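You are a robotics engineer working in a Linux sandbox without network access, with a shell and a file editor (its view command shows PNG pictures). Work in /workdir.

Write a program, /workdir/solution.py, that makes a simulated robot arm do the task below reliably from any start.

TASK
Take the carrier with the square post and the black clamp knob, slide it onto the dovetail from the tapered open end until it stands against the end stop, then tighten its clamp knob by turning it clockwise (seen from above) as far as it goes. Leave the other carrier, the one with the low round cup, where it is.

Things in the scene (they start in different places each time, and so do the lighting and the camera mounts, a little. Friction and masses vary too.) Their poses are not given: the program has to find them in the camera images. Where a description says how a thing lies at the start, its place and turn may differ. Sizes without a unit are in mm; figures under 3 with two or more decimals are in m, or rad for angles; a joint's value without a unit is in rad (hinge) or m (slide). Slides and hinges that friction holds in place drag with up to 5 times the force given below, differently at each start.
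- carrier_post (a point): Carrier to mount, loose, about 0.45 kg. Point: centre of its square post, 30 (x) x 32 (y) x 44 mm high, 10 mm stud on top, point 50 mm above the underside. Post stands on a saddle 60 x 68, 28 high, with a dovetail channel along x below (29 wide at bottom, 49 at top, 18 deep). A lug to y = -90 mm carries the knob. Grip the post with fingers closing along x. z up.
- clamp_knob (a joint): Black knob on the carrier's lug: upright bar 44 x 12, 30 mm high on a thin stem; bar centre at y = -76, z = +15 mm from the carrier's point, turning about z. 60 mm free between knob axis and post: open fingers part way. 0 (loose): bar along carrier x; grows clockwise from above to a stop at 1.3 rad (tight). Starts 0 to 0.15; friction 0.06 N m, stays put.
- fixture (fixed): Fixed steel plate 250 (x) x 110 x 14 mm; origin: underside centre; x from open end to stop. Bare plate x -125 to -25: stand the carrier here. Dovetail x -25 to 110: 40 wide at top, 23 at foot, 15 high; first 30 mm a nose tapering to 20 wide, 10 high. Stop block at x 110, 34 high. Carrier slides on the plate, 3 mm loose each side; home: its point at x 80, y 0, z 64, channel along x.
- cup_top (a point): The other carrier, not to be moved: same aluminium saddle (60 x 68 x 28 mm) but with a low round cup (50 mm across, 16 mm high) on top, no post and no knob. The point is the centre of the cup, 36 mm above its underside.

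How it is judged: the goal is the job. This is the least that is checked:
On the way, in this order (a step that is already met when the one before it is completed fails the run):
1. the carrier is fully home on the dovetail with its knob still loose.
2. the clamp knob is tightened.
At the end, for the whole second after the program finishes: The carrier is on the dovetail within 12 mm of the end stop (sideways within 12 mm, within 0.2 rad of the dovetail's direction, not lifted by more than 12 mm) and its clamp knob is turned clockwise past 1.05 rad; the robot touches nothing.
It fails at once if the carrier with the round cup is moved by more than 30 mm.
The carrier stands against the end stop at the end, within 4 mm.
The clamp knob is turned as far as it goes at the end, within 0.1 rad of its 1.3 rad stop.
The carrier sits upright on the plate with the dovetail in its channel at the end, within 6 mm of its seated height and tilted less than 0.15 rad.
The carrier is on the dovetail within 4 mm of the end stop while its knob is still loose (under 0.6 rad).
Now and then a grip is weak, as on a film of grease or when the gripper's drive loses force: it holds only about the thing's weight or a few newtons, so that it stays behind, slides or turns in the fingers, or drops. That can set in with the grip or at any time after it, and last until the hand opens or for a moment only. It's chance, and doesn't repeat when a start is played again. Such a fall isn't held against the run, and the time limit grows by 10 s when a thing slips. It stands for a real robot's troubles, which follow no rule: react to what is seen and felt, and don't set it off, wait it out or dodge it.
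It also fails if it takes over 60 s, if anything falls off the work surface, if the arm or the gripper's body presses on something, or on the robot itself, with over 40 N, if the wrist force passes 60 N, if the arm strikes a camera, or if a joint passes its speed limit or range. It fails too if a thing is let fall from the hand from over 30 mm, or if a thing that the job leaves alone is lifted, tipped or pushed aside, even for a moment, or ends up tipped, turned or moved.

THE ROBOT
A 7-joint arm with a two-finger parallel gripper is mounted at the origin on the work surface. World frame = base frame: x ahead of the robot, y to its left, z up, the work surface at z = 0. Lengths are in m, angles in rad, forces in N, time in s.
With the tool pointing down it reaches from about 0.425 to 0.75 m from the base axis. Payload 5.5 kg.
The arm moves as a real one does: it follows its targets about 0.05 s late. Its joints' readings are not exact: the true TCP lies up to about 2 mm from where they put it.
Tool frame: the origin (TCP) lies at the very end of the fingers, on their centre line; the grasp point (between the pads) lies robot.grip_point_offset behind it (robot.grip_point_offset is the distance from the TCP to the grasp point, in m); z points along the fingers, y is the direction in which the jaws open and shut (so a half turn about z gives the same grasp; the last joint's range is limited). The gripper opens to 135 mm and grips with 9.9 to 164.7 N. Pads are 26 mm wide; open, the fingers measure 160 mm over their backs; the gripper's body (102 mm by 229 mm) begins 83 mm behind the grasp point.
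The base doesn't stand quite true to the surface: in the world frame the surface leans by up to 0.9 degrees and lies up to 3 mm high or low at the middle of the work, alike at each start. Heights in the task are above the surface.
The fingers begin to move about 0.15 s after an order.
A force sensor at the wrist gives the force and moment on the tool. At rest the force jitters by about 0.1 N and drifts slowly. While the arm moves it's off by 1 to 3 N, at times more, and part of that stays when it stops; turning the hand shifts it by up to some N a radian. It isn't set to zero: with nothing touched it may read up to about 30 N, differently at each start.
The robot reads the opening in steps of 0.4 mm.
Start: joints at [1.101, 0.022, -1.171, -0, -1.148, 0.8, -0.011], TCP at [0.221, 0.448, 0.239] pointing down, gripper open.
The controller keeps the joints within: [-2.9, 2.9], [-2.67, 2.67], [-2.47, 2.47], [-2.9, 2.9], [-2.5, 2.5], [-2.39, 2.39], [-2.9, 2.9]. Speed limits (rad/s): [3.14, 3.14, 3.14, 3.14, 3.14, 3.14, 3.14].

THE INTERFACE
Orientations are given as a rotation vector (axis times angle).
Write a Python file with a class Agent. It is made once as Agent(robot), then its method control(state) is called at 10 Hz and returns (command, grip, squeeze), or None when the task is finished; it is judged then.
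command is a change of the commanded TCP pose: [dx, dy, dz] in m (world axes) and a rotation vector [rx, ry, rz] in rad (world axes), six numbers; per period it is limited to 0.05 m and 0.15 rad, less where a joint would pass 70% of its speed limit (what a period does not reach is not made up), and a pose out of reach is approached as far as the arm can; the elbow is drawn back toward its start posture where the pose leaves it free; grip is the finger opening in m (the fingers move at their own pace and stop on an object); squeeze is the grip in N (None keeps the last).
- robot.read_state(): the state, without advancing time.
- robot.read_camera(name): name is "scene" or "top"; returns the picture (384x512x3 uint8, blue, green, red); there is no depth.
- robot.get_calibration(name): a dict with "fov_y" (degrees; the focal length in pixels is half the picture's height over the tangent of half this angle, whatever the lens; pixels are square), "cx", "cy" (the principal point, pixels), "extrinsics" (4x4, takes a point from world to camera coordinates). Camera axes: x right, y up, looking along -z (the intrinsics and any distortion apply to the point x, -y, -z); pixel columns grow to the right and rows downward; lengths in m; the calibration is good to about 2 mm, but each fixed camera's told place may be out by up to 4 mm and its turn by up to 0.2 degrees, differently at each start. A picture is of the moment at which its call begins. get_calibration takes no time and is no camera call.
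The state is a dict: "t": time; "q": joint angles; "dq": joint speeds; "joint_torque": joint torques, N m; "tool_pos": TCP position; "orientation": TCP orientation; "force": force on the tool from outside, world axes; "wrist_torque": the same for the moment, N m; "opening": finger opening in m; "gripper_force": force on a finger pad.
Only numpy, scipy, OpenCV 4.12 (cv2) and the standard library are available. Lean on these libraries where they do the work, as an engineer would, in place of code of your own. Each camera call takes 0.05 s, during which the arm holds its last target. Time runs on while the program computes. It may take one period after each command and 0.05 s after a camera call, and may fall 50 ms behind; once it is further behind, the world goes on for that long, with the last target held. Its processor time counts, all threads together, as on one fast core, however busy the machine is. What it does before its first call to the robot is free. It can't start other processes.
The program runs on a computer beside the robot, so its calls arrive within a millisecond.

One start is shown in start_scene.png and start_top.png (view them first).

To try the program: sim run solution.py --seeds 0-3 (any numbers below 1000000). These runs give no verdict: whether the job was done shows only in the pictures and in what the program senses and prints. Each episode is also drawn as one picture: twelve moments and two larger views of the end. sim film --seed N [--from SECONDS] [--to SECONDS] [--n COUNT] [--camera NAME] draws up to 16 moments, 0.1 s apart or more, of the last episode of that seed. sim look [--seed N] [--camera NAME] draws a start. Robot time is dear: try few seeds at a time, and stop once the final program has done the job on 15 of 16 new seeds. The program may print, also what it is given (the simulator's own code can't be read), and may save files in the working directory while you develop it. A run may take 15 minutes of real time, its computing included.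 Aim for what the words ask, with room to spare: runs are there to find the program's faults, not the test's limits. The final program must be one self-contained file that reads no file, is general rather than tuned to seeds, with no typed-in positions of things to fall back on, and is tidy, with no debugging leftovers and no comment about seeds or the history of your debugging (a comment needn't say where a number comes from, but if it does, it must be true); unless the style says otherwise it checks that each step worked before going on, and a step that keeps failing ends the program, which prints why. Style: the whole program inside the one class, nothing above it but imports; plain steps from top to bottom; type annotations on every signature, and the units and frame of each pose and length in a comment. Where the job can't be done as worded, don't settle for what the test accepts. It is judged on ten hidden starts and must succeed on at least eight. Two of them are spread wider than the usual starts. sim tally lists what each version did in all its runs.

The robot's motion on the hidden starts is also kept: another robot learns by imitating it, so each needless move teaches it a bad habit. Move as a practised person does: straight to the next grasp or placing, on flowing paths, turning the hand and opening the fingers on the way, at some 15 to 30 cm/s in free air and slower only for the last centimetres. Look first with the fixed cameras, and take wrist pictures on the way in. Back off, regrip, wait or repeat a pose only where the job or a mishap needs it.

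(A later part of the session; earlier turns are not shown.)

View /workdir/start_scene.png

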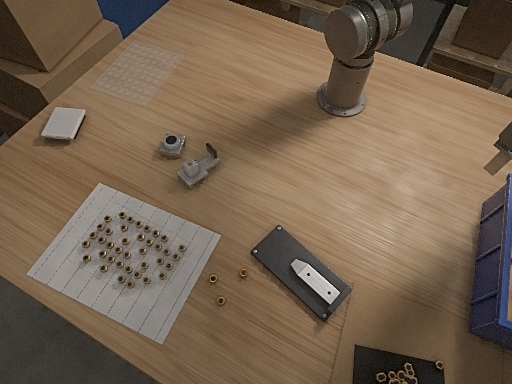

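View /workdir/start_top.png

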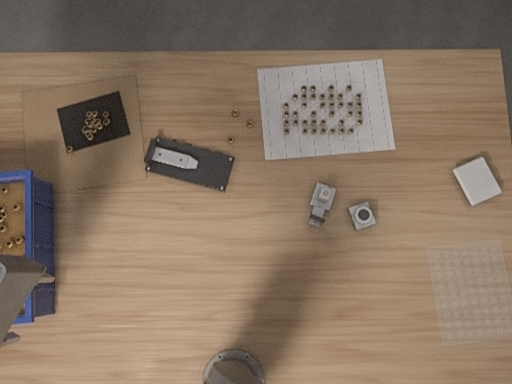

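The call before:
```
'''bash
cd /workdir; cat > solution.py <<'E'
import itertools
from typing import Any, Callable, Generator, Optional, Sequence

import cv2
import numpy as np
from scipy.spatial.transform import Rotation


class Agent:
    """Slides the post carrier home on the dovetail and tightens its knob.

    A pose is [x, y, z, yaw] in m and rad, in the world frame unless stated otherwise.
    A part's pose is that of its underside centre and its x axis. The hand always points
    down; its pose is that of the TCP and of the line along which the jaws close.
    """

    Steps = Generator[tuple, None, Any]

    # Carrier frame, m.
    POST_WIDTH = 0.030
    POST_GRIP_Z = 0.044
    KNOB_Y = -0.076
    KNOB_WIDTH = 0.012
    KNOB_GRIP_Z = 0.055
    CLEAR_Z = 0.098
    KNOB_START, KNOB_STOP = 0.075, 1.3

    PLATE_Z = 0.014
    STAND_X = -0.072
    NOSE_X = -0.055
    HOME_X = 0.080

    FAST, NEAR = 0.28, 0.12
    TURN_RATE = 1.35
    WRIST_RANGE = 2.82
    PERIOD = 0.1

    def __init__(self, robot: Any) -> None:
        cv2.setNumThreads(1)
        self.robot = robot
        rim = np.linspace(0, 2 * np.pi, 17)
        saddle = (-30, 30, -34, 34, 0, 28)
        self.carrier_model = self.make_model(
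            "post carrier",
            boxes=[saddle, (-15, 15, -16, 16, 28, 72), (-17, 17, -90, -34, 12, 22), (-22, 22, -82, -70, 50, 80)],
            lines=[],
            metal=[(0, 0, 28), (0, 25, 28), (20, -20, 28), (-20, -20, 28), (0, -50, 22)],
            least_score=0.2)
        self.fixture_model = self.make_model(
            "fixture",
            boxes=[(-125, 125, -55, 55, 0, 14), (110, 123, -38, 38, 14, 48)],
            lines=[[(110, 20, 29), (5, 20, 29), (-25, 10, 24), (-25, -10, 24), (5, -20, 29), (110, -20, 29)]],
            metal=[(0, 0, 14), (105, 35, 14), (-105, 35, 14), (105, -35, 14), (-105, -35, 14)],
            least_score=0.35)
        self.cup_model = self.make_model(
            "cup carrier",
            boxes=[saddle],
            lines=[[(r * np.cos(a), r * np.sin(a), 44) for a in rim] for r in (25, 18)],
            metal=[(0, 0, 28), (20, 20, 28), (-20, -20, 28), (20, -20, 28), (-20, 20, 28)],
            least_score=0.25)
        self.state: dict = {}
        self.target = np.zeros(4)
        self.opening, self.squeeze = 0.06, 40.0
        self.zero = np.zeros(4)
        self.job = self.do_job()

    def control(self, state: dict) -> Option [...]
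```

```text
Python 3.13.15
seed 0: ran (28.47 s, 0.28 s of it while the program computed)
  peaks (forces smoothed over 0.04 s; joint_speed as a share of its limit): {'wrist_N': 30.84, 'joint_speed': 0.45}
  printed:
    [0.54575    0.135875   0.         1.27599694] [ 0.510375   -0.16725     0.          1.05822696] [ 0.3975     -0.442375    0.          2.57216054]
    log 0
seed 0 drawn, picture: /workdir/pics/film_22_0.png
1 run
 0.0 app            p -288.6  482.7   0.0 -1.276 e 492.9 -81.5 238.0  2.683 F   8.5  -1.7 -12.9 Mz  0.08 Mxy  0.05 -0.34 op 135.3 gf  0.0 q7 -0.01
 0.5 app            p  203.5  395.7 237.2  1.406 e   0.5   3.6   0.7  0.000 F   8.5  -1.3 -13.4 Mz  0.08 Mxy  0.12 -0.36 op 135.3 gf  0.0 q7 -0.01
 0.6 app            p  201.5  382.0 235.4  1.405 e   0.8   7.7   2.6  0.003 F   9.3  -0.3 -14.0 Mz  0.08 Mxy  0.11 -0.38 op 130.8 gf  0.0 q7 -0.04
 0.7 app            p  198.2  360.0 232.5  1.402 e   0.2  11.5   4.3  0.003 F   8.5   0.1 -13.1 Mz  0.08 Mxy  0.12 -0.33 op 113.1 gf  0.0 q7 -0.07
 0.8 app            p  193.1  332.8 228.8  1.399 e   1.8  13.6   5.9  0.003 F   8.9  -0.1 -12.2 Mz  0.08 Mxy  0.10 -0.39 op  93.5 gf  0.0 q7 -0.12
 0.9 app            p  186.7  305.9 225.2  1.396 e   2.4  13.2   6.0  0.002 F   8.8  -1.3 -13.3 Mz  0.08 Mxy  0.06 -0.37 op  73.1 gf  0.0 q7 -0.17
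 1.0 app            p  179.0  279.3 221.6  1.393 e   3.0  12.9   6.0  0.002 F   8.5  -0.9 -13.3 Mz  0.09 Mxy  0.06 -0.38 op  61.8 gf  0.0 q7 -0.22
 1.1 app            p  169.5  253.2 218.0  1.390 e   3.9  12.7   6.0  0.002 F   9.4  -1.2 -12.9 Mz  0.08 Mxy  0.06 -0.37 op  60.3 gf  0.0 q7 -0.27
 1.2 app            p  158.8  227.7 214.4  1.387 e   4.5  12.5   6.0  0.002 F   8.5  -1.8 -13.0 Mz  0.09 Mxy  0.05 -0.38 op  59.9 gf  0.0 q7 -0.32
 1.3 app            p  146.9  202.7 210.9  1.384 e   5.1  12.2   6.0  0.002 F   8.7  -1.2 -12.7 Mz  0.08 Mxy  0.05 -0.37 op  59.9 gf  0.0 q7 -0.37
 1.4 app            p  133.4  178.5 207.3  1.381 e   6.0  11.9   6.0  0.002 F   9.7  -1.2 -14.0 Mz  0.08 Mxy  0.06 -0.38 op  59.9 gf  0.0 q7 -0.42
 1.5 app            p  118.7  155.0 203.8  1.378 e   6.5  11.6   6.0  0.002 F   9.1  -1.4 -13.0 Mz  0.08 Mxy  0.07 -0.36 op  59.9 gf  0.0 q7 -0.47
 1.6 app            p  102.9  132.2 200.3  1.375 e   7.1  11.3   6.0  0.002 F   9.1  -1.1 -13.0 Mz  0.09 Mxy  0.06 -0.37 op  59.9 gf  0.0 q7 -0.52
 1.7 app            p   85.7  110.5 196.8  1.372 e   7.9  10.8   6.0  0.002 F   8.6  -1.4 -13.1 Mz  0.09 Mxy  0.06 -0.38 op  59.9 gf  0.0 q7 -0.57
 1.8 app            p   67.5   89.6 193.3  1.369 e   8.4  10.4   6.0  0.002 F   9.5  -1.2 -13.4 Mz  0.08 Mxy  0.05 -0.37 op  59.9 gf  0.0 q7 -0.62
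 1.9 app            p   48.3   69.7 189.9  1.366 e   8.9  10.0   6.1  0.002 F   9.0  -1.9 -13.1 Mz  0.08 Mxy  0.05 -0.38 op  59.9 gf  0.0 q7 -0.67
 2.0 app            p   27.9   50.9 186.4  1.363 e   9.5   9.4   6.1  0.002 F   8.6  -1.9 -13.0 Mz  0.08 Mxy  0.05 -0.38 op  59.9 gf  0.0 q7 -0.72
 2.1 app            p    6.6   33.1 183.0  1.360 e  10.0   8.9   6.1  0.002 F   8.7  -1.5 -13.2 Mz  0.08 Mxy  0.06 -0.37 op  59.9 gf  0.0 q7 -0.77
 2.2 app            p  -15.5   16.4 179.6  1.357 e  10.4   8.4   6.1  0.002 F   8.8  -1.0 -13.1 Mz  0.08 Mxy  0.05 -0.38 op  59.9 gf  0.0 q7 -0.82
 2.3 app            p  -38.5    0.9 176.2  1.354 e  10.9   7.9   6.1  0.002 F   9.4  -1.8 -12.6 Mz  0.08 Mxy  0.06 -0.37 op  59.9 gf  0.0 q7 -0.86
 2.4 app            p  -62.2  -13.4 172.8  1.351 e  11.3   7.3   6.1  0.002 F   8.4  -1.0 -13.1 Mz  0.08 Mxy  0.06 -0.37 op  59.9 gf  0.0 q7 -0.91
 2.5 app            p  -86.7  -26.5 169.4  1.348 e  11.7   6.7   6.1  0.002 F   8.9  -1.3 -13.2 Mz  0.08 Mxy  0.04 -0.37 op  59.9 gf  0.0 q7 -0.96
 2.6 app            p -111.7  -38.3 166.1  1.346 e  12.0   6.1   6.1  0.002 F   8.5  -1.5 -12.7 Mz  0.08 Mxy  0.04 -0.36 op  59.9 gf  0.0 q7 -1.01
 2.7 app            p -137.4  -48.9 162.7  1.343 e  12.3   5.5   6.1  0.002 F   9.3  -1.9 -13.4 Mz  0.09 Mxy  0.05 -0.38 op  59.9 gf  0.0 q7 -1.05
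 2.8 app            p -163.5  -58.1 159.4  1.340 e  12.6   4.8   6.1  0.002 F   9.5  -2.1 -14.0 Mz  0.09 Mxy  0.05 -0.37 op  59.9 gf  0.0 q7 -1.10
 2.9 app            p -190.1  -66.2 156.1  1.337 e  12.8   4.4   6.0  0.002 F   8.6  -2.3 -13.1 Mz  0.08 Mxy  0.03 -0.38 op  59.9 gf  0.0 q7 -1.15
 3.0 app            p -217.0  -72.7 152.8  1.334 e  13.0   3.8   5.8  0.002 F   9.0  -2.1 -13.1 Mz  0.08 Mxy  0.03 -0.38 op  59.9 gf  0.0 q7 -1.19
 3.1 app            p -244.2  -78.0 149.5  1.332 e  13.2   3.2   5.7  0.002 F   9.6  -1.8 -12.5 Mz  0.08 Mxy  0.03 -0.37 op  59.9 gf  0.0 q7 -1.24
 3.2 app            p -271.7  -81.9 146.3  1.329 e  13.3   2.8   5.5  0.002 F   8.6  -1.6 -13.4 Mz  0.09 Mxy  0.04 -0.37 op  59.9 gf  0.0 q7 -1.29
 3.3 app            p -299.4  -84.3 143.0  1.326 e  13.5   2.2   5.4  0.002 F   8.8  -2.0 -12.5 Mz  0.08 Mxy  0.04 -0.37 op  59.9 gf  0.0 q7 -1.33
 3.4 app            p -327.1  -85.5 139.8  1.323 e  13.5   1.7   5.2  0.002 F   8.2  -1.7 -13.4 Mz  0.08 Mxy  0.03 -0.36 op  59.9 gf  0.0 q7 -1.38
 3.5 app            p -354.8  -85.3 136.5  1.320 e  13.7   1.3   4.9  0.002 F   9.0  -1.7 -13.4 Mz  0.08 Mxy  0.04 -0.36 op  59.9 gf  0.0 q7 -1.42
 3.6 app            p -382.5  -83.7 133.3  1.318 e  13.8   0.9   4.6  0.002 F   8.5  -2.1 -13.3 Mz  0.08 Mxy  0.04 -0.37 op  59.9 gf  0.0 q7 -1.47
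 3.7 app            p -410.1  -80.8 130.1  1.315 e  13.9   0.6   4.2  0.002 F   8.4  -1.2 -13.1 Mz  0.09 Mxy  0.04 -0.37 op  59.9 gf  0.0 q7 -1.52
 3.8 app            p -437.5  -76.6 126.9  1.312 e  14.0   0.3   3.7  0.002 F   8.2  -2.2 -12.6 Mz  0.07 Mxy  0.02 -0.35 op  59.9 gf  0.0 q7 -1.56
 3.9 app            p -464.8  -71.2 123.8  1.310 e  14.2   0.2   3.2  0.002 F   9.3  -2.3 -12.9 Mz  0.08 Mxy  0.03 -0.36 op  59.9 gf  0.0 q7 -1.61
 4.0 app            p -491.7  -64.4 120.6  1.307 e  14.3   0.1   2.5  0.002 F   8.5  -1.8 -13.2 Mz  0.08 Mxy  0.02 -0.36 op  59.9 gf  0.0 q7 -1.65
 4.1 app            p -518.2  -56.3 117.4  1.304 e  14.5  -0.1   1.9  0.002 F   8.4  -2.4 -12.4 Mz  0.08 Mxy  0.02 -0.35 op  59.9 gf  0.0 q7 -1.70
 4.2 app            p -544.3  -46.9 114.3  1.302 e  14.7  -0.3   1.4  0.002 F   8.0  -2.1 -13.0 Mz  0.08 Mxy  0.02 -0.35 op  59.9 gf  0.0 q7 -1.74
 4.3 app            p -567.7  -37.6 110.3  1.299 e  13.7  -0.0   1.5  0.001 F   8.6  -2.0 -12.6 Mz  0.08 Mxy  0.04 -0.35 op  59.9 gf  0.0 q7 -1.78
 4.4 app            p -584.6  -30.9 104.1  1.297 e  10.3   0.4   3.6  0.000 F   8.9  -0.8 -13.0 Mz  0.08 Mxy  0.07 -0.33 op  59.9 gf  0.0 q7 -1.82
 4.5 app            p -593.7  -27.2  95.3  1.296 e   4.8  -1.2   7.8 -0.000 F   8.6  -2.2 -12.2 Mz  0.09 Mxy  0.01 -0.30 op  59.9 gf  0.0 q7 -1.84
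 4.6 app            p -596.4  -26.2  84.2  1.296 e   1.0  -1.5   8.8 -0.000 F   8.4  -1.8 -13.1 Mz  0.08 Mxy  0.05 -0.31 op  59.9 gf  0.0 q7 -1.85
 4.7 app            p -596.4  -26.2  72.2  1.296 e   0.2  -0.7   7.7  0.000 F   8.6  -1.8 -13.0 Mz  0.08 Mxy  0.05 -0.40 op  59.9 gf  0.0 q7 -1.85
 4.8 app            p -596.4  -26.2  60.5  1.296 e   0.4  -0.3   6.4  0.000 F   8.1  -1.6 -13.1 Mz  0.08 Mxy  0.05 -0.37 op  59.9 gf  0.0 q7 -1.85
 4.9 app            p -596.4  -26.2  51.5  1.296 e   0.5  -0.1   4.6  0.000 F   8.4  -1.7 -13.4 Mz  0.08 Mxy  0.06 -0.37 op  59.9 gf  0.0 q7 -1.85
 5.0 app            p -596.4  -26.2  46.0  1.296 e   0.6  -0.0   2.7  0.000 F   8.4  -1.5 -13.6 Mz  0.07 Mxy  0.07 -0.36 op  59.9 gf  0.0 q7 -1.85
 5.1 close          p -596.4  -26.2  44.0  1.296 e   0.6  -0.1   1.2  0.000 F   8.4  -1.8 -13.3 Mz  0.08 Mxy  0.05 -0.35 op  59.9 gf  0.0 q7 -1.85
 5.2 close          p -596.4  -26.2  44.0  1.296 e   0.5  -0.2   0.4  0.000 F   8.3  -1.6 -12.7 Mz  0.08 Mxy  0.05 -0.35 op  59.9 gf  0.0 q7 -1.85
 5.3 close          p -596.4  -26.2  44.0  1.296 e   0.5  -0.2   0.4  0.000 F   8.4  -1.5 -12.9 Mz  0.07 Mxy  0.06 -0.35 op  55.8 gf  0.0 q7 -1.85
 5.4 close          p -596.4  -26.2  44.0  1.296 e   0.5  -0.2   0.4  0.000 F   8.6  -1.5 -12.9 Mz  0.08 Mxy  0.06 -0.36 op  38.1 gf  0.0 q7 -1.85
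 5.5 close          p -596.4  -26.2  44.0  1.296 e   0.3  -0.4   0.5  0.001 F   7.7  -2.3  -8.7 Mz  0.07 Mxy  0.07 -0.24 op  29.8 gf 39.9 q7 -1.85
 5.6 close          p -596.4  -26.2  44.0  1.296 e   0.3  -0.4   0.5  0.001 F   7.8  -2.3  -9.4 Mz  0.08 Mxy  0.07 -0.27 op  29.8 gf 39.9 q7 -1.85
 5.7 close          p -596.4  -26.2  44.0  1.296 e   0.3  -0.4   0.5  0.001 F   7.8  -2.3  -9.2 Mz  0.07 Mxy  0.08 -0.26 op  29.8 gf 39.9 q7 -1.85
 5.8 carry          p -596.4  -26.2  44.0  1.296 e   0.3  -0.4   0.5  0.001 F   7.7  -2.2  -9.2 Mz  0.07 Mxy  0.08 -0.26 op  29.8 gf 39.9 q7 -1.85
 5.9 carry          p -596.4  -26.2  46.4  1.296 e   0.3  -0.4  -1.9  0.001 F   7.7  -2.2  -9.2 Mz  0.07 Mxy  0.08 -0.26 op  29.8 gf 39.9 q7 -1.85
 6.0 carry          p -596.4  -26.2  52.4  1.296 e   0.0  -0.9  -7.3  0.001 F   8.1  -2.1 -19.0 Mz  0.07 Mxy  0.02 -0.26 op  29.8 gf 39.9 q7 -1.85
 6.1 carry          p -596.4  -26.2  62.0  1.296 e   0.6   0.0 -10.9  0.001 F   9.4  -1.2 -19.3 Mz  0.08 Mxy  0.14 -0.34 op  29.8 gf 39.9 q7 -1.85
 6.2 carry          p -596.4  -26.2  74.0  1.296 e   1.2   0.9 -10.7  0.001 F   8.7  -1.1 -17.5 Mz  0.09 Mxy  0.11 -0.33 op  29.8 gf 39.9 q7 -1.85
 6.3 carry          p -596.4  -26.2  86.0  1.296 e   0.5  -0.1  -7.9  0.001 F   8.5  -1.3 -17.6 Mz  0.07 Mxy  0.04 -0.30 op  29.8 gf 39.9 q7 -1.85
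 6.4 carry          p -592.0  -25.9  95.6  1.285 e  -3.5   0.2  -4.9  0.005 F   8.1  -2.3 -17.4 Mz  0.08 Mxy  0.04 -0.22 op  29.8 gf 39.9 q7 -1.84
 6.5 carry          p -581.0  -25.4 101.6  1.258 e  -8.5   0.1  -1.4  0.008 F   8.5  -0.5 -17.9 Mz  0.08 Mxy  0.21 -0.29 op  29.8 gf 39.9 q7 -1.81
 6.6 carry          p -563.4  -24.5 104.0  1.215 e -12.4  -1.0   3.8  0.014 F   7.4  -2.2 -16.6 Mz  0.07 Mxy -0.07 -0.20 op  29.8 gf 39.9 q7 -1.75
 6.7 carry          p -541.4  -23.4 104.0  1.160 e -13.0   1.1   5.2  0.019 F   8.6  -1.4 -17.2 Mz  0.07 Mxy  0.16 -0.35 op  29.8 gf 39.9 q7 -1.67
 6.8 carry          p -519.5  -22.3 104.0  1.106 e -12.8   0.8   5.0  0.020 F   8.4  -1.7 -17.9 Mz  0.07 Mxy  0.05 -0.34 op  29.8 gf 39.9 q7 -1.59
 6.9 carry          p -497.5  -21.2 104.0  1.052 e -12.7   0.6   5.0  0.020 F   8.8  -2.3 -16.8 Mz  0.07 Mxy  0.06 -0.36 op  29.8 gf 39.9 q7 -1.50
 7.0 carry          p -475.5  -20.1 104.0  0.997 e -12.6   0.5   5.1  0.020 F   8.8  -1.9 -17.2 Mz  0.07 Mxy  0.06 -0.37 op  29.8 gf 39.9 q7 -1.41
 7.1 carry          p -453.6  -19.0 104.0  0.943 e -12.6   0.3   5.1  0.020 F   8.7  -2.1 -17.0 Mz  0.07 Mxy  0.05 -0.36 op  29.8 gf 39.9 q7 -1.31
 7.2 carry          p -431.6  -17.9 104.0  0.889 e -12.6   0.2   5.1  0.020 F   9.0  -1.6 -17.4 Mz  0.06 Mxy  0.05 -0.38 op  29.8 gf 39.9 q7 -1.22
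 7.3 carry          p -409.6  -16.8 104.0  0.835 e -12.6   0.0   5.1  0.020 F   8.2  -2.3 -18.2 Mz  0.06 Mxy  0.04 -0.38 op  29.8 gf 39.9 q7 -1.13
 7.4 carry          p -387.6  -15.7 104.0  0.780 e -12.6  -0.1   5.1  0.020 F   8.8  -2.6 -17.6 Mz  0.06 Mxy  0.05 -0.37 op  29.8 gf 39.9 q7 -1.03
 7.5 carry          p -365.7  -14.6 104.0  0.726 e -12.6  -0.2   5.1  0.020 F   8.9  -2.0 -17.6 Mz  0.06 Mxy  0.03 -0.38 op  29.8 gf 39.9 q7 -0.94
 7.6 carry          p -343.7  -13.6 104.0  0.672 e -12.6  -0.4   5.1  0.020 F   8.9  -2.6 -18.6 Mz  0.05 Mxy  0.03 -0.39 op  29.8 gf 39.9 q7 -0.84
 7.7 carry          p -321.7  -12.5 104.0  0.617 e -12.6  -0.5   5.1  0.020 F   8.3  -1.5 -18.0 Mz  0.04 Mxy  0.04 -0.39 op  29.8 gf 39.9 q7 -0.74
 7.8 carry          p -299.7  -11.4 104.0  0.563 e -12.6  -0.6   5.1  0.020 F   8.8  -2.1 -17.8 Mz  0.04 Mxy  0.02 -0.40 op  29.8 gf 39.9 q7 -0.64
 7.9 carry          p -277.8  -10.3 104.0  0.509 e -12.6  -0.8   5.2  0.020 F   9.1  -2.4 -17.2 Mz  0.04 Mxy  0.01 -0.39 op  29.8 gf 39.9 q7 -0.54
 8.0 carry          p -255.8   -9.2 104.0  0.454 e -12.6  -0.9   5.2  0.020 F   7.9  -2.2 -17.9 Mz  0.04 Mxy -0.02 -0.39 op  29.8 gf 39.9 q7 -0.45
 8.1 carry          p -233.8   -8.1 104.0  0.400 e -12.6  -0.6   5.2  0.020 F   9.1  -2.4 -18.0 Mz  0.03 Mxy -0.01 -0.42 op  29.8 gf 39.9 q7 -0.35
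 8.2 carry          p -211.9   -7.0 104.0  0.346 e -12.8   0.7   5.2  0.020 F   8.5  -1.8 -17.6 Mz  0.03 Mxy -0.01 -0.40 op  29.8 gf 39.9 q7 -0.25
 8.3 carry          p -189.9   -5.9 104.0  0.291 e -13.2   2.4   4.8  0.020 F   8.2  -2.1 -17.7 Mz  0.02 Mxy  0.09 -0.39 op  29.8 gf 39.9 q7 -0.15
 8.4 carry          p -167.9   -4.8 104.0  0.237 e -13.1   1.3   4.7  0.020 F   7.1  -2.3 -17.9 Mz  0.02 Mxy  0.01 -0.39 op  29.8 gf 39.9 q7 -0.05
 8.5 carry          p -145.9   -3.7 104.0  0.183 e -12.9  -0.2   4.9  0.020 F   7.7  -2.7 -17.4 Mz  0.02 Mxy -0.10 -0.42 op  29.8 gf 39.9 q7  0.05
 8.6 carry          p -124.0   -2.6 104.0  0.128 e -13.1  -0.0   4.9  0.020 F   7.6  -2.8 -18.6 Mz  0.01 Mxy -0.00 -0.39 op  29.8 gf 39.9 q7  0.14
 8.7 carry          p -102.6   -1.5 103.7  0.076 e -12.8  -0.2   5.1  0.020 F   7.5  -3.3 -18.3 Mz  0.02 Mxy -0.04 -0.42 op  29.8 gf 39.9 q7  0.24
 8.8 carry          p  -85.9   -0.7 100.8  0.034 e -10.5  -0.4   6.5  0.015 F   8.5  -4.0 -17.5 Mz  0.01 Mxy -0.05 -0.46 op  29.8 gf 39.9 q7  0.32
 8.9 carry          p  -75.8   -0.2  94.3  0.009 e  -7.7   0.4   8.4  0.008 F   8.2  -2.0 -18.8 Mz  0.01 Mxy  0.04 -0.47 op  29.8 gf 39.9 q7  0.37
 9.0 carry          p  -72.0   -0.0  84.4  0.000 e  -4.7   0.7  12.7  0.001 F   7.1  -2.3 -15.0 Mz  0.01 Mxy  0.04 -0.40 op  29.8 gf 39.9 q7  0.40
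 9.1 carry          p  -72.0   -0.0  74.7  0.000 e  -1.3  -1.4  11.4 -0.003 F   7.9  -3.3 -17.2 Mz  0.01 Mxy -0.14 -0.48 op  29.8 gf 39.9 q7  0.41
 9.2 carry          p  -72.0   -0.0  68.6  0.000 e  -1.0  -0.7   6.8 -0.002 F   8.0  -2.5 -18.1 Mz  0.01 Mxy -0.00 -0.41 op  29.8 gf 39.9 q7  0.41
 9.3 carry          p  -72.0   -0.0  66.1  0.000 e  -0.6  -0.1   3.4 -0.001 F   8.0  -2.4 -17.5 Mz  0.00 Mxy -0.00 -0.41 op  29.8 gf 39.9 q7  0.41
 9.4 carry          p  -72.0   -0.0  66.0  0.000 e  -0.2  -0.0   1.5 -0.001 F   8.3  -2.9 -17.9 Mz  0.01 Mxy -0.04 -0.43 op  29.8 gf 39.9 q7  0.41
 9.5 carry          p  -72.0   -0.0  66.0  0.000 e   0.1  -0.1   1.2 -0.000 F   8.1  -2.8 -17.6 Mz  0.00 Mxy -0.04 -0.41 op  29.8 gf 39.9 q7  0.41
 9.6 carry          p  -72.0   -0.0  66.0  0.000 e   0.3  -0.1   1.0  0.000 F   8.0  -2.8 -17.8 Mz -0.00 Mxy -0.03 -0.42 op  29.8 gf 39.9 q7  0.41
 9.7 down           p  -72.0   -0.0  66.0  0.000 e   0.4  -0.0   0.8  0.000 F   0.0   0.0   0.0 Mz  0.00 Mxy -0.04 -0.41 op  29.8 gf 39.9 q7  0.41
 9.8 down           p  -72.0   -0.0  65.3  0.000 e   0.4  -0.0   1.0 -0.000 F   0.0  -0.0   0.1 Mz -0.00 Mxy -0.04 -0.41 op  29.8 gf 39.9 q7  0.41
 9.9 down           p  -72.0   -0.0  64.6  0.000 e   0.4  -0.0   0.9 -0.000 F   0.2  -0.0   0.2 Mz  0.00 Mxy -0.04 -0.41 op  29.8 gf 39.9 q7  0.41
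10.0 down           p  -72.0   -0.0  63.9  0.000 e   0.4  -0.0   0.9 -0.000 F  -0.1   0.2   0.3 Mz -0.00 Mxy -0.03 -0.40 op  29.8 gf 39.9 q7  0.41
10.1 down           p  -72.0   -0.0  63.2  0.000 e   0.4  -0.0   0.8 -0.000 F   0.1   0.2   0.3 Mz -0.01 Mxy -0.03 -0.41 op  29.8 gf 39.9 q7  0.41
10.2 down           p  -72.0   -0.0  62.5  0.000 e   0.4  -0.1   0.8 -0.000 F   0.3  -0.1   0.3 Mz -0.01 Mxy -0.04 -0.41 op  29.8 gf 39.9 q7  0.41
10.3 down           p  -72.0   -0.0  61.8  0.000 e   0.4  -0.2   1.1 -0.000 F  -1.1  -0.0   7.3 Mz  0.03 Mxy  0.21 -0.02 op  29.8 gf 39.9 q7  0.41
< truncated lines 109-175 >
...0.41 op  29.8 gf 39.9 q7  0.63
17.1 slide          p   70.8    0.2  64.4  0.000 e  -0.1   0.1   0.5 -0.000 F   0.1   0.2   0.0 Mz  0.00 Mxy -0.00 -0.39 op  29.8 gf 39.9 q7  0.63
17.2 slide          p   71.5    0.2  64.3  0.000 e   0.1  -0.2   0.6 -0.000 F   0.3   0.0   0.1 Mz -0.00 Mxy -0.05 -0.42 op  29.8 gf 39.9 q7  0.63
17.3 slide          p   72.2    0.2  64.2  0.000 e   0.1  -0.2   0.6 -0.000 F   0.1  -0.0  -0.1 Mz -0.01 Mxy -0.04 -0.40 op  29.8 gf 39.9 q7  0.63
17.4 slide          p   72.9    0.2  64.1  0.000 e   0.1  -0.1   0.6 -0.000 F  -0.1  -0.0  -0.3 Mz -0.01 Mxy -0.03 -0.40 op  29.8 gf 39.9 q7  0.63
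17.5 slide          p   73.6    0.2  64.0  0.000 e   0.1  -0.1   0.6 -0.000 F  -0.1   0.1  -0.3 Mz -0.00 Mxy -0.04 -0.40 op  29.8 gf 39.9 q7  0.63
17.6 slide          p   74.3    0.2  63.9  0.000 e   0.1  -0.1   0.6 -0.000 F  -0.3   0.3  -0.5 Mz -0.00 Mxy -0.03 -0.40 op  29.8 gf 39.9 q7  0.64
17.7 slide          p   75.0    0.2  63.8  0.000 e   0.1  -0.1   0.6 -0.000 F  -0.3   0.4  -0.7 Mz -0.00 Mxy -0.03 -0.40 op  29.8 gf 39.9 q7  0.64
17.8 slide          p   75.7    0.2  63.7  0.000 e   0.1  -0.1   0.6 -0.000 F   0.1   0.4  -0.5 Mz -0.00 Mxy -0.02 -0.41 op  29.8 gf 39.9 q7  0.64
17.9 slide          p   76.4    0.2  63.6  0.000 e   0.1  -0.1   0.6 -0.000 F   0.2   0.4  -0.6 Mz -0.01 Mxy -0.02 -0.42 op  29.8 gf 39.9 q7  0.64
18.0 slide          p   77.1    0.2  63.5  0.000 e   0.1  -0.1   0.6 -0.000 F   0.1   0.4   0.9 Mz -0.00 Mxy -0.00 -0.35 op  29.8 gf 39.9 q7  0.64
18.1 slide          p   77.8    0.2  63.5  0.000 e   0.1  -0.1   0.7 -0.000 F   0.2   0.0   1.4 Mz -0.00 Mxy  0.01 -0.33 op  29.8 gf 39.9 q7  0.64
18.2 slide          p   78.5    0.2  63.5  0.000 e   0.1  -0.1   0.7 -0.000 F   0.0  -0.1   1.6 Mz  0.01 Mxy  0.02 -0.30 op  29.8 gf 39.9 q7  0.64
18.3 slide          p   79.2    0.2  63.4  0.000 e  -0.3   0.0   0.7 -0.000 F  -4.7  -1.2   3.6 Mz  0.12 Mxy -0.31  0.92 op  29.8 gf 39.9 q7  0.64
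18.4 slide          p   79.9    0.2  63.4  0.000 e  -1.0   0.2   0.7 -0.000 F  -8.5  -2.1   5.4 Mz  0.21 Mxy -0.50  1.92 op  29.8 gf 39.9 q7  0.64
18.5 slide          p   80.6    0.2  63.4  0.000 e  -1.6   0.2   0.7 -0.001 F  -8.9  -1.4   6.2 Mz  0.24 Mxy -0.24  1.96 op  29.8 gf 39.9 q7  0.64
18.6 slide          p   81.3    0.2  63.4  0.000 e  -2.3   0.2   0.7 -0.001 F -11.1  -1.9   7.3 Mz  0.29 Mxy -0.39  2.54 op  29.8 gf 39.9 q7  0.64
18.7 slide          p   82.0    0.2  63.5  0.000 e  -2.9   0.3   0.6 -0.001 F -12.9  -2.4   7.6 Mz  0.33 Mxy -0.50  3.05 op  29.8 gf 39.9 q7  0.64
18.8 slide          p   82.7    0.2  63.6  0.000 e  -3.6   0.3   0.6 -0.001 F -14.8  -2.7   8.0 Mz  0.38 Mxy -0.61  3.55 op  29.8 gf 39.9 q7  0.65
18.9 slide          p   83.4    0.2  63.6  0.000 e  -4.2   0.3   0.5 -0.002 F -16.7  -3.2   8.3 Mz  0.41 Mxy -0.72  4.04 op  29.8 gf 39.9 q7  0.65
19.0 slide          p   84.1    0.2  63.7  0.000 e  -4.9   0.3   0.5 -0.002 F -19.0  -3.1   8.4 Mz  0.47 Mxy -0.70  4.64 op  29.8 gf 39.9 q7  0.65
19.1 slide          p   84.8    0.2  63.8  0.000 e  -5.5   0.3   0.4 -0.002 F -21.1  -3.5   9.2 Mz  0.53 Mxy -0.73  5.21 op  29.8 gf 39.9 q7  0.65
19.2 slide          p   84.8    0.2  63.8  0.000 e  -5.5   0.3   0.4 -0.002 F -20.8  -3.1   9.4 Mz  0.55 Mxy -0.64  5.21 op  29.8 gf 39.9 q7  0.65
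19.3 slide          p   84.8    0.2  63.8  0.000 e  -5.5   0.3   0.4 -0.002 F -21.0  -3.0   9.4 Mz  0.55 Mxy -0.62  5.23 op  29.8 gf 39.9 q7  0.65
19.4 rel            p   84.8    0.2  63.8  0.000 e  -5.5   0.3   0.4 -0.002 F -21.1  -2.9   9.4 Mz  0.56 Mxy -0.59  5.26 op  29.8 gf 39.9 q7  0.65
19.5 rel            p   84.8    0.2  63.8  0.000 e  -5.5   0.3   0.4 -0.002 F -21.2  -2.8   9.4 Mz  0.56 Mxy -0.56  5.30 op  29.8 gf 39.9 q7  0.65
19.6 rel            p   84.8    0.2  63.8  0.000 e  -4.1  -0.2   0.7 -0.003 F  -0.1   0.2   4.6 Mz  0.00 Mxy -0.05 -0.37 op  34.3 gf  0.0 q7  0.65
19.7 rel            p   84.8    0.2  63.8  0.000 e  -2.4  -0.5   1.2 -0.001 F   0.6   0.2   5.0 Mz -0.00 Mxy -0.09 -0.44 op  42.6 gf  0.0 q7  0.65
19.8 rel            p   84.8    0.2  67.8  0.000 e  -1.2  -1.3  -1.3 -0.000 F   0.2   0.3   4.8 Mz -0.01 Mxy -0.07 -0.40 op  43.7 gf  0.0 q7  0.65
19.9 rel            p   84.8    0.2  77.8  0.000 e   1.1  -4.2  -5.6 -0.000 F   0.5  -0.5   3.5 Mz  0.00 Mxy -0.21 -0.42 op  44.1 gf  0.4 q7  0.65
20.0 rel            p   84.8   -0.2  92.6  0.008 e   0.5  -1.8 -10.1 -0.007 F  -0.4   0.1   3.6 Mz -0.01 Mxy -0.08 -0.39 op  44.1 gf  0.0 q7  0.65
20.1 rel            p   84.8   -2.2 106.8  0.047 e   1.2   0.6  -9.0 -0.018 F   0.7  -0.1   4.3 Mz  0.00 Mxy -0.09 -0.43 op  44.1 gf  0.0 q7  0.62
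20.2 rel            p   84.8   -6.2 115.0  0.127 e   3.1   2.0  -3.3 -0.033 F   0.4   0.3   5.3 Mz  0.01 Mxy -0.05 -0.48 op  44.1 gf  0.0 q7  0.56
20.3 rel            p   84.8  -12.1 117.8  0.243 e   3.6   3.8   2.7 -0.048 F   0.1  -0.4   5.6 Mz  0.02 Mxy -0.08 -0.44 op  44.1 gf  0.0 q7  0.45
20.4 rel            p   84.8  -19.0 117.8  0.378 e   2.9   5.7   4.1 -0.056 F   0.4  -0.0   4.8 Mz  0.02 Mxy -0.03 -0.41 op  44.1 gf  0.0 q7  0.32
20.5 rel            p   84.8  -25.9 117.8  0.513 e   3.0   5.6   3.9 -0.057 F   0.7   0.4   4.8 Mz  0.03 Mxy -0.06 -0.43 op  44.1 gf  0.0 q7  0.18
20.6 rel            p   84.8  -32.7 117.8  0.648 e   3.0   5.7   3.8 -0.057 F   0.8   0.4   4.9 Mz  0.04 Mxy -0.01 -0.42 op  44.1 gf  0.0 q7  0.04
20.7 rel            p   84.8  -39.6 117.8  0.783 e   3.1   5.7   3.9 -0.057 F   1.0   0.2   4.2 Mz  0.05 Mxy  0.01 -0.40 op  44.1 gf  0.0 q7 -0.10
20.8 rel            p   84.8  -46.4 117.8  0.918 e   3.1   5.7   3.9 -0.057 F   0.5   1.1   4.8 Mz  0.06 Mxy  0.02 -0.41 op  44.1 gf  0.0 q7 -0.25
20.9 rel            p   84.8  -53.3 117.8  1.053 e   3.2   5.7   3.9 -0.057 F   0.9   0.5   4.6 Mz  0.06 Mxy  0.04 -0.39 op  44.1 gf  0.0 q7 -0.39
21.0 rel            p   84.8  -60.2 117.8  1.188 e   3.2   5.7   3.9 -0.057 F   0.8   0.3   4.3 Mz  0.07 Mxy  0.05 -0.38 op  44.1 gf  0.0 q7 -0.53
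21.1 rel            p   84.8  -66.7 117.3  1.317 e   3.3   5.5   4.2 -0.054 F   1.0   0.3   4.8 Mz  0.08 Mxy  0.05 -0.38 op  44.1 gf  0.0 q7 -0.67
21.2 rel            p   84.8  -71.7 114.1  1.416 e   3.3   4.7   5.7 -0.041 F   0.8   1.0   5.2 Mz  0.08 Mxy  0.06 -0.36 op  44.1 gf  0.0 q7 -0.78
21.3 rel            p   84.8  -74.7 107.3  1.475 e   2.9   4.3   7.7 -0.023 F   1.6   1.1   4.7 Mz  0.08 Mxy  0.06 -0.36 op  44.1 gf  0.0 q7 -0.86
21.4 rel            p   84.8  -75.8  97.2  1.496 e   2.6   3.9  12.6 -0.006 F   0.8   2.2   6.8 Mz  0.08 Mxy  0.16 -0.31 op  44.1 gf  0.0 q7 -0.90
21.5 rel            p   84.8  -75.8  86.7  1.496 e   3.0   1.3  11.8  0.003 F   1.1   1.0   5.2 Mz  0.07 Mxy  0.04 -0.37 op  44.1 gf  0.0 q7 -0.91
21.6 rel            p   84.8  -75.8  79.4  1.496 e   1.8   0.9   7.3  0.002 F   1.4   1.5   4.1 Mz  0.08 Mxy  0.07 -0.33 op  44.1 gf  0.0 q7 -0.91
21.7 rel            p   84.8  -75.8  75.7  1.496 e   1.0   0.7   3.9  0.001 F   1.1   1.4   4.1 Mz  0.07 Mxy  0.06 -0.33 op  44.1 gf  0.0 q7 -0.91
21.8 rel            p   84.8  -75.8  74.8  1.496 e   0.9   0.6   1.8  0.000 F   1.6   1.2   4.5 Mz  0.08 Mxy  0.07 -0.36 op  44.1 gf  0.0 q7 -0.91
21.9 kclose         p   84.8  -75.8  74.8  1.496 e   0.6   0.2   1.2 -0.000 F   0.0   0.0   0.0 Mz  0.00 Mxy  0.06 -0.34 op  44.1 gf  0.0 q7 -0.91
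22.0 kclose         p   84.8  -75.8  74.8  1.496 e   0.5   0.1   1.0  0.000 F   0.2   0.1   0.3 Mz -0.01 Mxy  0.07 -0.35 op  44.1 gf  0.0 q7 -0.91
22.1 kclose         p   84.8  -75.8  74.8  1.496 e   0.5  -0.0   0.8  0.000 F   0.1   0.2   0.2 Mz -0.01 Mxy  0.06 -0.35 op  39.6 gf  0.0 q7 -0.91
22.2 kclose         p   84.8  -75.8  74.8  1.496 e   0.5  -0.0   0.7  0.000 F   0.1   0.2   0.2 Mz -0.00 Mxy  0.06 -0.35 op  22.2 gf  0.0 q7 -0.91
22.3 kclose         p   84.8  -75.8  74.8  1.496 e   0.5  -0.1   0.7  0.000 F  -0.9   0.8   0.8 Mz  0.07 Mxy  0.27 -0.19 op  12.1 gf 20.0 q7 -0.91
22.4 kclose         p   84.8  -75.8  74.8  1.496 e   0.5  -0.1   0.7  0.000 F  -0.3   0.3   1.7 Mz  0.07 Mxy  0.21 -0.21 op  12.1 gf 20.0 q7 -0.91
22.5 kclose         p   84.8  -75.8  74.8  1.496 e   0.5  -0.1   0.7  0.000 F  -0.4   0.2   1.4 Mz  0.08 Mxy  0.21 -0.19 op  12.1 gf 20.0 q7 -0.91
22.6 kclose         p   84.8  -75.8  74.8  1.496 e   0.5  -0.1   0.7  0.000 F  -0.4   0.5   1.5 Mz  0.07 Mxy  0.22 -0.18 op  12.1 gf 20.0 q7 -0.91
22.7 turn           p   84.8  -75.8  74.8  1.496 e   0.5  -0.1   0.7  0.000 F  -0.6   0.3   1.4 Mz  0.07 Mxy  0.22 -0.19 op  12.1 gf 20.0 q7 -0.91
22.8 turn           p   84.8  -75.8  74.8  1.396 e   0.5  -0.2   0.7  0.048 F  -1.2  -0.8   1.5 Mz  0.10 Mxy -0.06 -0.06 op  11.7 gf 39.9 q7 -0.86
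22.9 turn           p   84.8  -75.8  74.8  1.296 e   0.5  -0.2   0.7  0.049 F  -0.2  -1.3   1.2 Mz  0.12 Mxy -0.10 -0.08 op  11.7 gf 39.9 q7 -0.76
23.0 turn           p   84.8  -75.8  74.8  1.196 e   0.5  -0.2   0.7  0.049 F  -1.5  -0.9   1.5 Mz  0.10 Mxy -0.10 -0.05 op  11.7 gf 39.9 q7 -0.66
23.1 turn           p   84.8  -75.8  74.8  1.096 e   0.5  -0.2   0.7  0.049 F  -3.6  -1.8   2.4 Mz  0.11 Mxy -0.20  0.45 op  11.7 gf 39.9 q7 -0.56
23.2 turn           p   84.8  -75.8  74.8  0.996 e   0.4  -0.2   0.7  0.049 F  -4.7  -3.3   1.7 Mz  0.12 Mxy -0.81  0.96 op  11.7 gf 39.9 q7 -0.46
23.3 turn           p   84.8  -75.8  74.8  0.896 e   0.1  -0.7   0.7  0.049 F  -6.5  -4.8   2.4 Mz  0.12 Mxy -0.91  1.35 op  11.7 gf 39.9 q7 -0.36
23.4 turn           p   84.8  -76.0  74.8  0.796 e  -0.2  -0.9   0.7  0.048 F  -7.2  -9.2   3.1 Mz  0.13 Mxy -2.01  1.58 op  11.7 gf 39.9 q7 -0.26
23.5 turn           p   84.8  -76.5  74.8  0.696 e  -0.5  -0.9   0.5  0.048 F  -9.4  -9.3  16.0 Mz  0.14 Mxy -1.89  2.05 op  11.7 gf 39.9 q7 -0.16
23.6 turn           p   84.8  -77.0  74.8  0.596 e  -0.7  -1.0   0.3  0.047 F -10.7 -11.1  22.9 Mz  0.15 Mxy -2.10  2.44 op  11.7 gf 40.0 q7 -0.07
23.7 turn           p   84.8  -77.6  74.8  0.496 e  -0.9  -1.1   0.0  0.047 F -11.6  -9.6  26.4 Mz  0.13 Mxy -2.02  2.54 op  11.7 gf 40.0 q7  0.03
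23.8 turn           p   84.8  -78.1  74.8  0.396 e  -0.8  -1.3  -0.1  0.047 F -10.9 -10.6  26.5 Mz  0.12 Mxy -1.97  2.48 op  11.7 gf 40.0 q7  0.13
23.9 turn           p   84.8  -78.7  74.8  0.376 e  -0.6  -1.3  -0.3  0.012 F  -9.7  -8.7  25.6 Mz  0.10 Mxy -1.39  2.02 op  11.7 gf 40.0 q7  0.19
24.0 turn           p   84.8  -79.2  74.8  0.356 e  -0.4  -1.4  -0.5  0.011 F  -9.1  -8.0  23.8 Mz  0.09 Mxy -1.24  1.81 op  11.7 gf 40.0 q7  0.21
24.1 turn           p   84.8  -79.6  74.8  0.336 e  -0.2  -1.4  -0.7  0.011 F  -8.1  -7.4  22.2 Mz  0.08 Mxy -1.09  1.59 op  11.7 gf 40.0 q7  0.23
24.2 turn           p   84.8  -79.9  74.8  0.316 e  -0.2  -1.4  -0.9  0.012 F -10.9  -7.5  22.6 Mz  0.39 Mxy -1.13  2.34 op  11.7 gf 40.0 q7  0.25
24.3 turn           p   84.8  -80.3  74.8  0.296 e  -0.6  -1.4  -1.2  0.013 F -14.8  -7.7  21.9 Mz  0.58 Mxy -1.15  3.38 op  11.7 gf 40.1 q7  0.27
24.4 turn           p   84.8  -80.7  74.8  0.276 e  -1.0  -1.3  -1.6  0.013 F -18.2  -6.0  22.4 Mz  0.79 Mxy -0.69  4.35 op  12.1 gf 40.3 q7  0.29
24.5 turn           p   84.8  -80.9  74.8  0.256 e  -1.3  -1.3  -1.8  0.013 F -20.1  -5.2  22.2 Mz  0.89 Mxy -0.56  4.78 op  12.1 gf 40.6 q7  0.31
24.6 turn           p   84.8  -81.1  74.8  0.236 e  -1.4  -1.4  -2.0  0.013 F -20.4  -5.6  22.1 Mz  0.96 Mxy -0.60  4.98 op  12.4 gf 40.9 q7  0.33
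24.7 turn           p   84.8  -81.1  74.8  0.236 e  -1.8  -1.2  -2.0  0.004 F -20.7  -6.4  22.2 Mz  0.95 Mxy -0.85  5.03 op  12.4 gf 41.0 q7  0.33
24.8 turn           p   84.8  -81.1  74.8  0.236 e  -1.8  -1.2  -2.0  0.004 F -20.5  -6.0  22.2 Mz  0.95 Mxy -0.83  4.98 op  12.4 gf 41.0 q7  0.33
24.9 end            p   84.8  -81.1  74.8  0.236 e  -1.8  -1.2  -2.0  0.004 F -20.6  -6.1  22.2 Mz  0.96 Mxy -0.84  4.99 op  12.4 gf 41.0 q7  0.33
25.0 end            p   84.8  -81.1  74.8  0.236 e  -1.8  -1.2  -2.0  0.004 F -20.6  -6.3  22.2 Mz  0.96 Mxy -0.83  4.99 op  12.4 gf 41.0 q7  0.33
25.1 end            p   84.8  -81.1  74.8  0.236 e  -1.3  -1.2  -2.3  0.000 F   2.6  -1.1  -0.1 Mz -0.07 Mxy -0.10 -0.76 op  16.6 gf  0.0 q7  0.34
25.2 end            p   84.8  -81.1  74.8  0.236 e  -1.5  -0.9  -3.2 -0.000 F   0.6   0.1  -0.2 Mz -0.07 Mxy  0.03 -0.54 op  33.6 gf  0.0 q7  0.34
25.3 end            p   84.8  -81.1  78.8  0.236 e  -1.3  -1.2  -5.1 -0.001 F  -0.4  -0.7  -0.0 Mz -0.07 Mxy -0.03 -0.46 op  39.2 gf  0.0 q7  0.34
25.4 end            p   84.8  -81.1  88.8  0.236 e  -1.0  -1.8  -7.8 -0.002 F  -0.8  -0.9  -0.1 Mz -0.06 Mxy -0.08 -0.41 op  40.0 gf  0.0 q7  0.34
25.5 end            p   84.8  -81.1 104.8  0.236 e  -0.3  -2.4 -11.1 -0.002 F  -0.3  -1.5  -0.4 Mz -0.07 Mxy -0.12 -0.44 op  40.0 gf  0.0 q7  0.34
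25.6 end            p   84.8  -81.1 122.8  0.236 e  -0.3  -1.2 -12.8 -0.001 F  -0.8  -1.6  -1.1 Mz -0.07 Mxy -0.07 -0.42 op  40.0 gf  0.0 q7  0.34
25.7 end            p   84.8  -81.1 135.8  0.236 e   0.2  -1.4  -9.2 -0.001 F  -0.5  -0.8   0.4 Mz -0.07 Mxy -0.11 -0.44 op  40.0 gf  0.0 q7  0.34
25.8 end            p   84.8  -81.1 142.8  0.236 e   0.4  -1.0  -4.7 -0.000 F  -0.4  -0.6   1.0 Mz -0.07 Mxy -0.07 -0.42 op  40.0 gf  0.0 q7  0.34
25.9 end            p   84.8  -81.1 144.8  0.236 e   0.5  -0.6  -1.5 -0.000 F  -0.6  -0.7   0.5 Mz -0.07 Mxy -0.07 -0.42 op  40.0 gf  0.0 q7  0.34
26.0 end            p   88.8  -77.3 147.3  0.236 e  -1.7  -2.1  -1.8 -0.001 F  -1.1  -0.9   0.3 Mz -0.07 Mxy -0.11 -0.38 op  40.0 gf  0.0 q7  0.35
26.1 end            p   98.7  -67.9 153.4  0.236 e  -4.6  -4.5  -3.4 -0.001 F  -1.4  -1.5  -0.2 Mz -0.07 Mxy -0.13 -0.37 op  40.0 gf  0.0 q7  0.36
26.2 end            p  114.6  -52.8 163.2  0.236 e  -7.0  -6.9  -4.6 -0.001 F  -0.8  -1.3  -0.7 Mz -0.07 Mxy -0.11 -0.38 op  40.0 gf  0.0 q7  0.39
26.3 end            p  134.5  -34.0 175.4  0.236 e  -8.3  -8.5  -5.3 -0.000 F  -0.7  -0.7  -0.1 Mz -0.07 Mxy -0.11 -0.42 op  40.0 gf  0.0 q7  0.42
26.4 end            p  154.4  -15.2 187.7  0.236 e  -7.8  -8.2  -4.9  0.000 F  -1.7  -1.8   0.5 Mz -0.07 Mxy -0.08 -0.43 op  40.0 gf  0.0 q7  0.47
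26.5 end            p  174.3    3.7 199.9  0.236 e  -7.9  -7.8  -4.1  0.001 F  -0.9  -1.1  -0.2 Mz -0.07 Mxy -0.07 -0.43 op  40.0 gf  0.0 q7  0.51
26.6 end            p  194.1   22.5 212.2  0.236 e  -9.0  -6.6  -0.9  0.001 F  -1.2  -1.1   0.8 Mz -0.07 Mxy -0.06 -0.39 op  40.0 gf  0.0 q7  0.55
26.7 end            p  214.0   41.3 224.4  0.236 e  -9.6  -6.1   1.2  0.001 F   0.1  -0.5   0.3 Mz -0.07 Mxy -0.08 -0.41 op  40.0 gf  0.0 q7  0.59
26.8 end            p  230.6   57.0 234.6  0.236 e  -8.0  -4.5   2.6  0.002 F  -1.0  -0.5   0.0 Mz -0.07 Mxy -0.07 -0.43 op  40.0 gf  0.0 q7  0.63
26.9 end            p  241.5   67.4 241.4  0.236 e  -5.3  -2.1   4.0  0.002 F  -0.6   0.0   0.5 Mz -0.06 Mxy -0.02 -0.44 op  40.0 gf  0.0 q7  0.65
27.0 end            p  246.5   72.1 244.4  0.236 e  -2.0  -0.2   3.7  0.002 F  -0.4  -0.5   0.4 Mz -0.06 Mxy -0.04 -0.46 op  40.0 gf  0.0 q7  0.67
27.1 end            p  247.1   72.7 244.8  0.236 e  -0.1   0.9   2.8  0.001 F  -0.2  -1.2  -0.1 Mz -0.05 Mxy -0.06 -0.45 op  40.0 gf  0.0 q7  0.67
```

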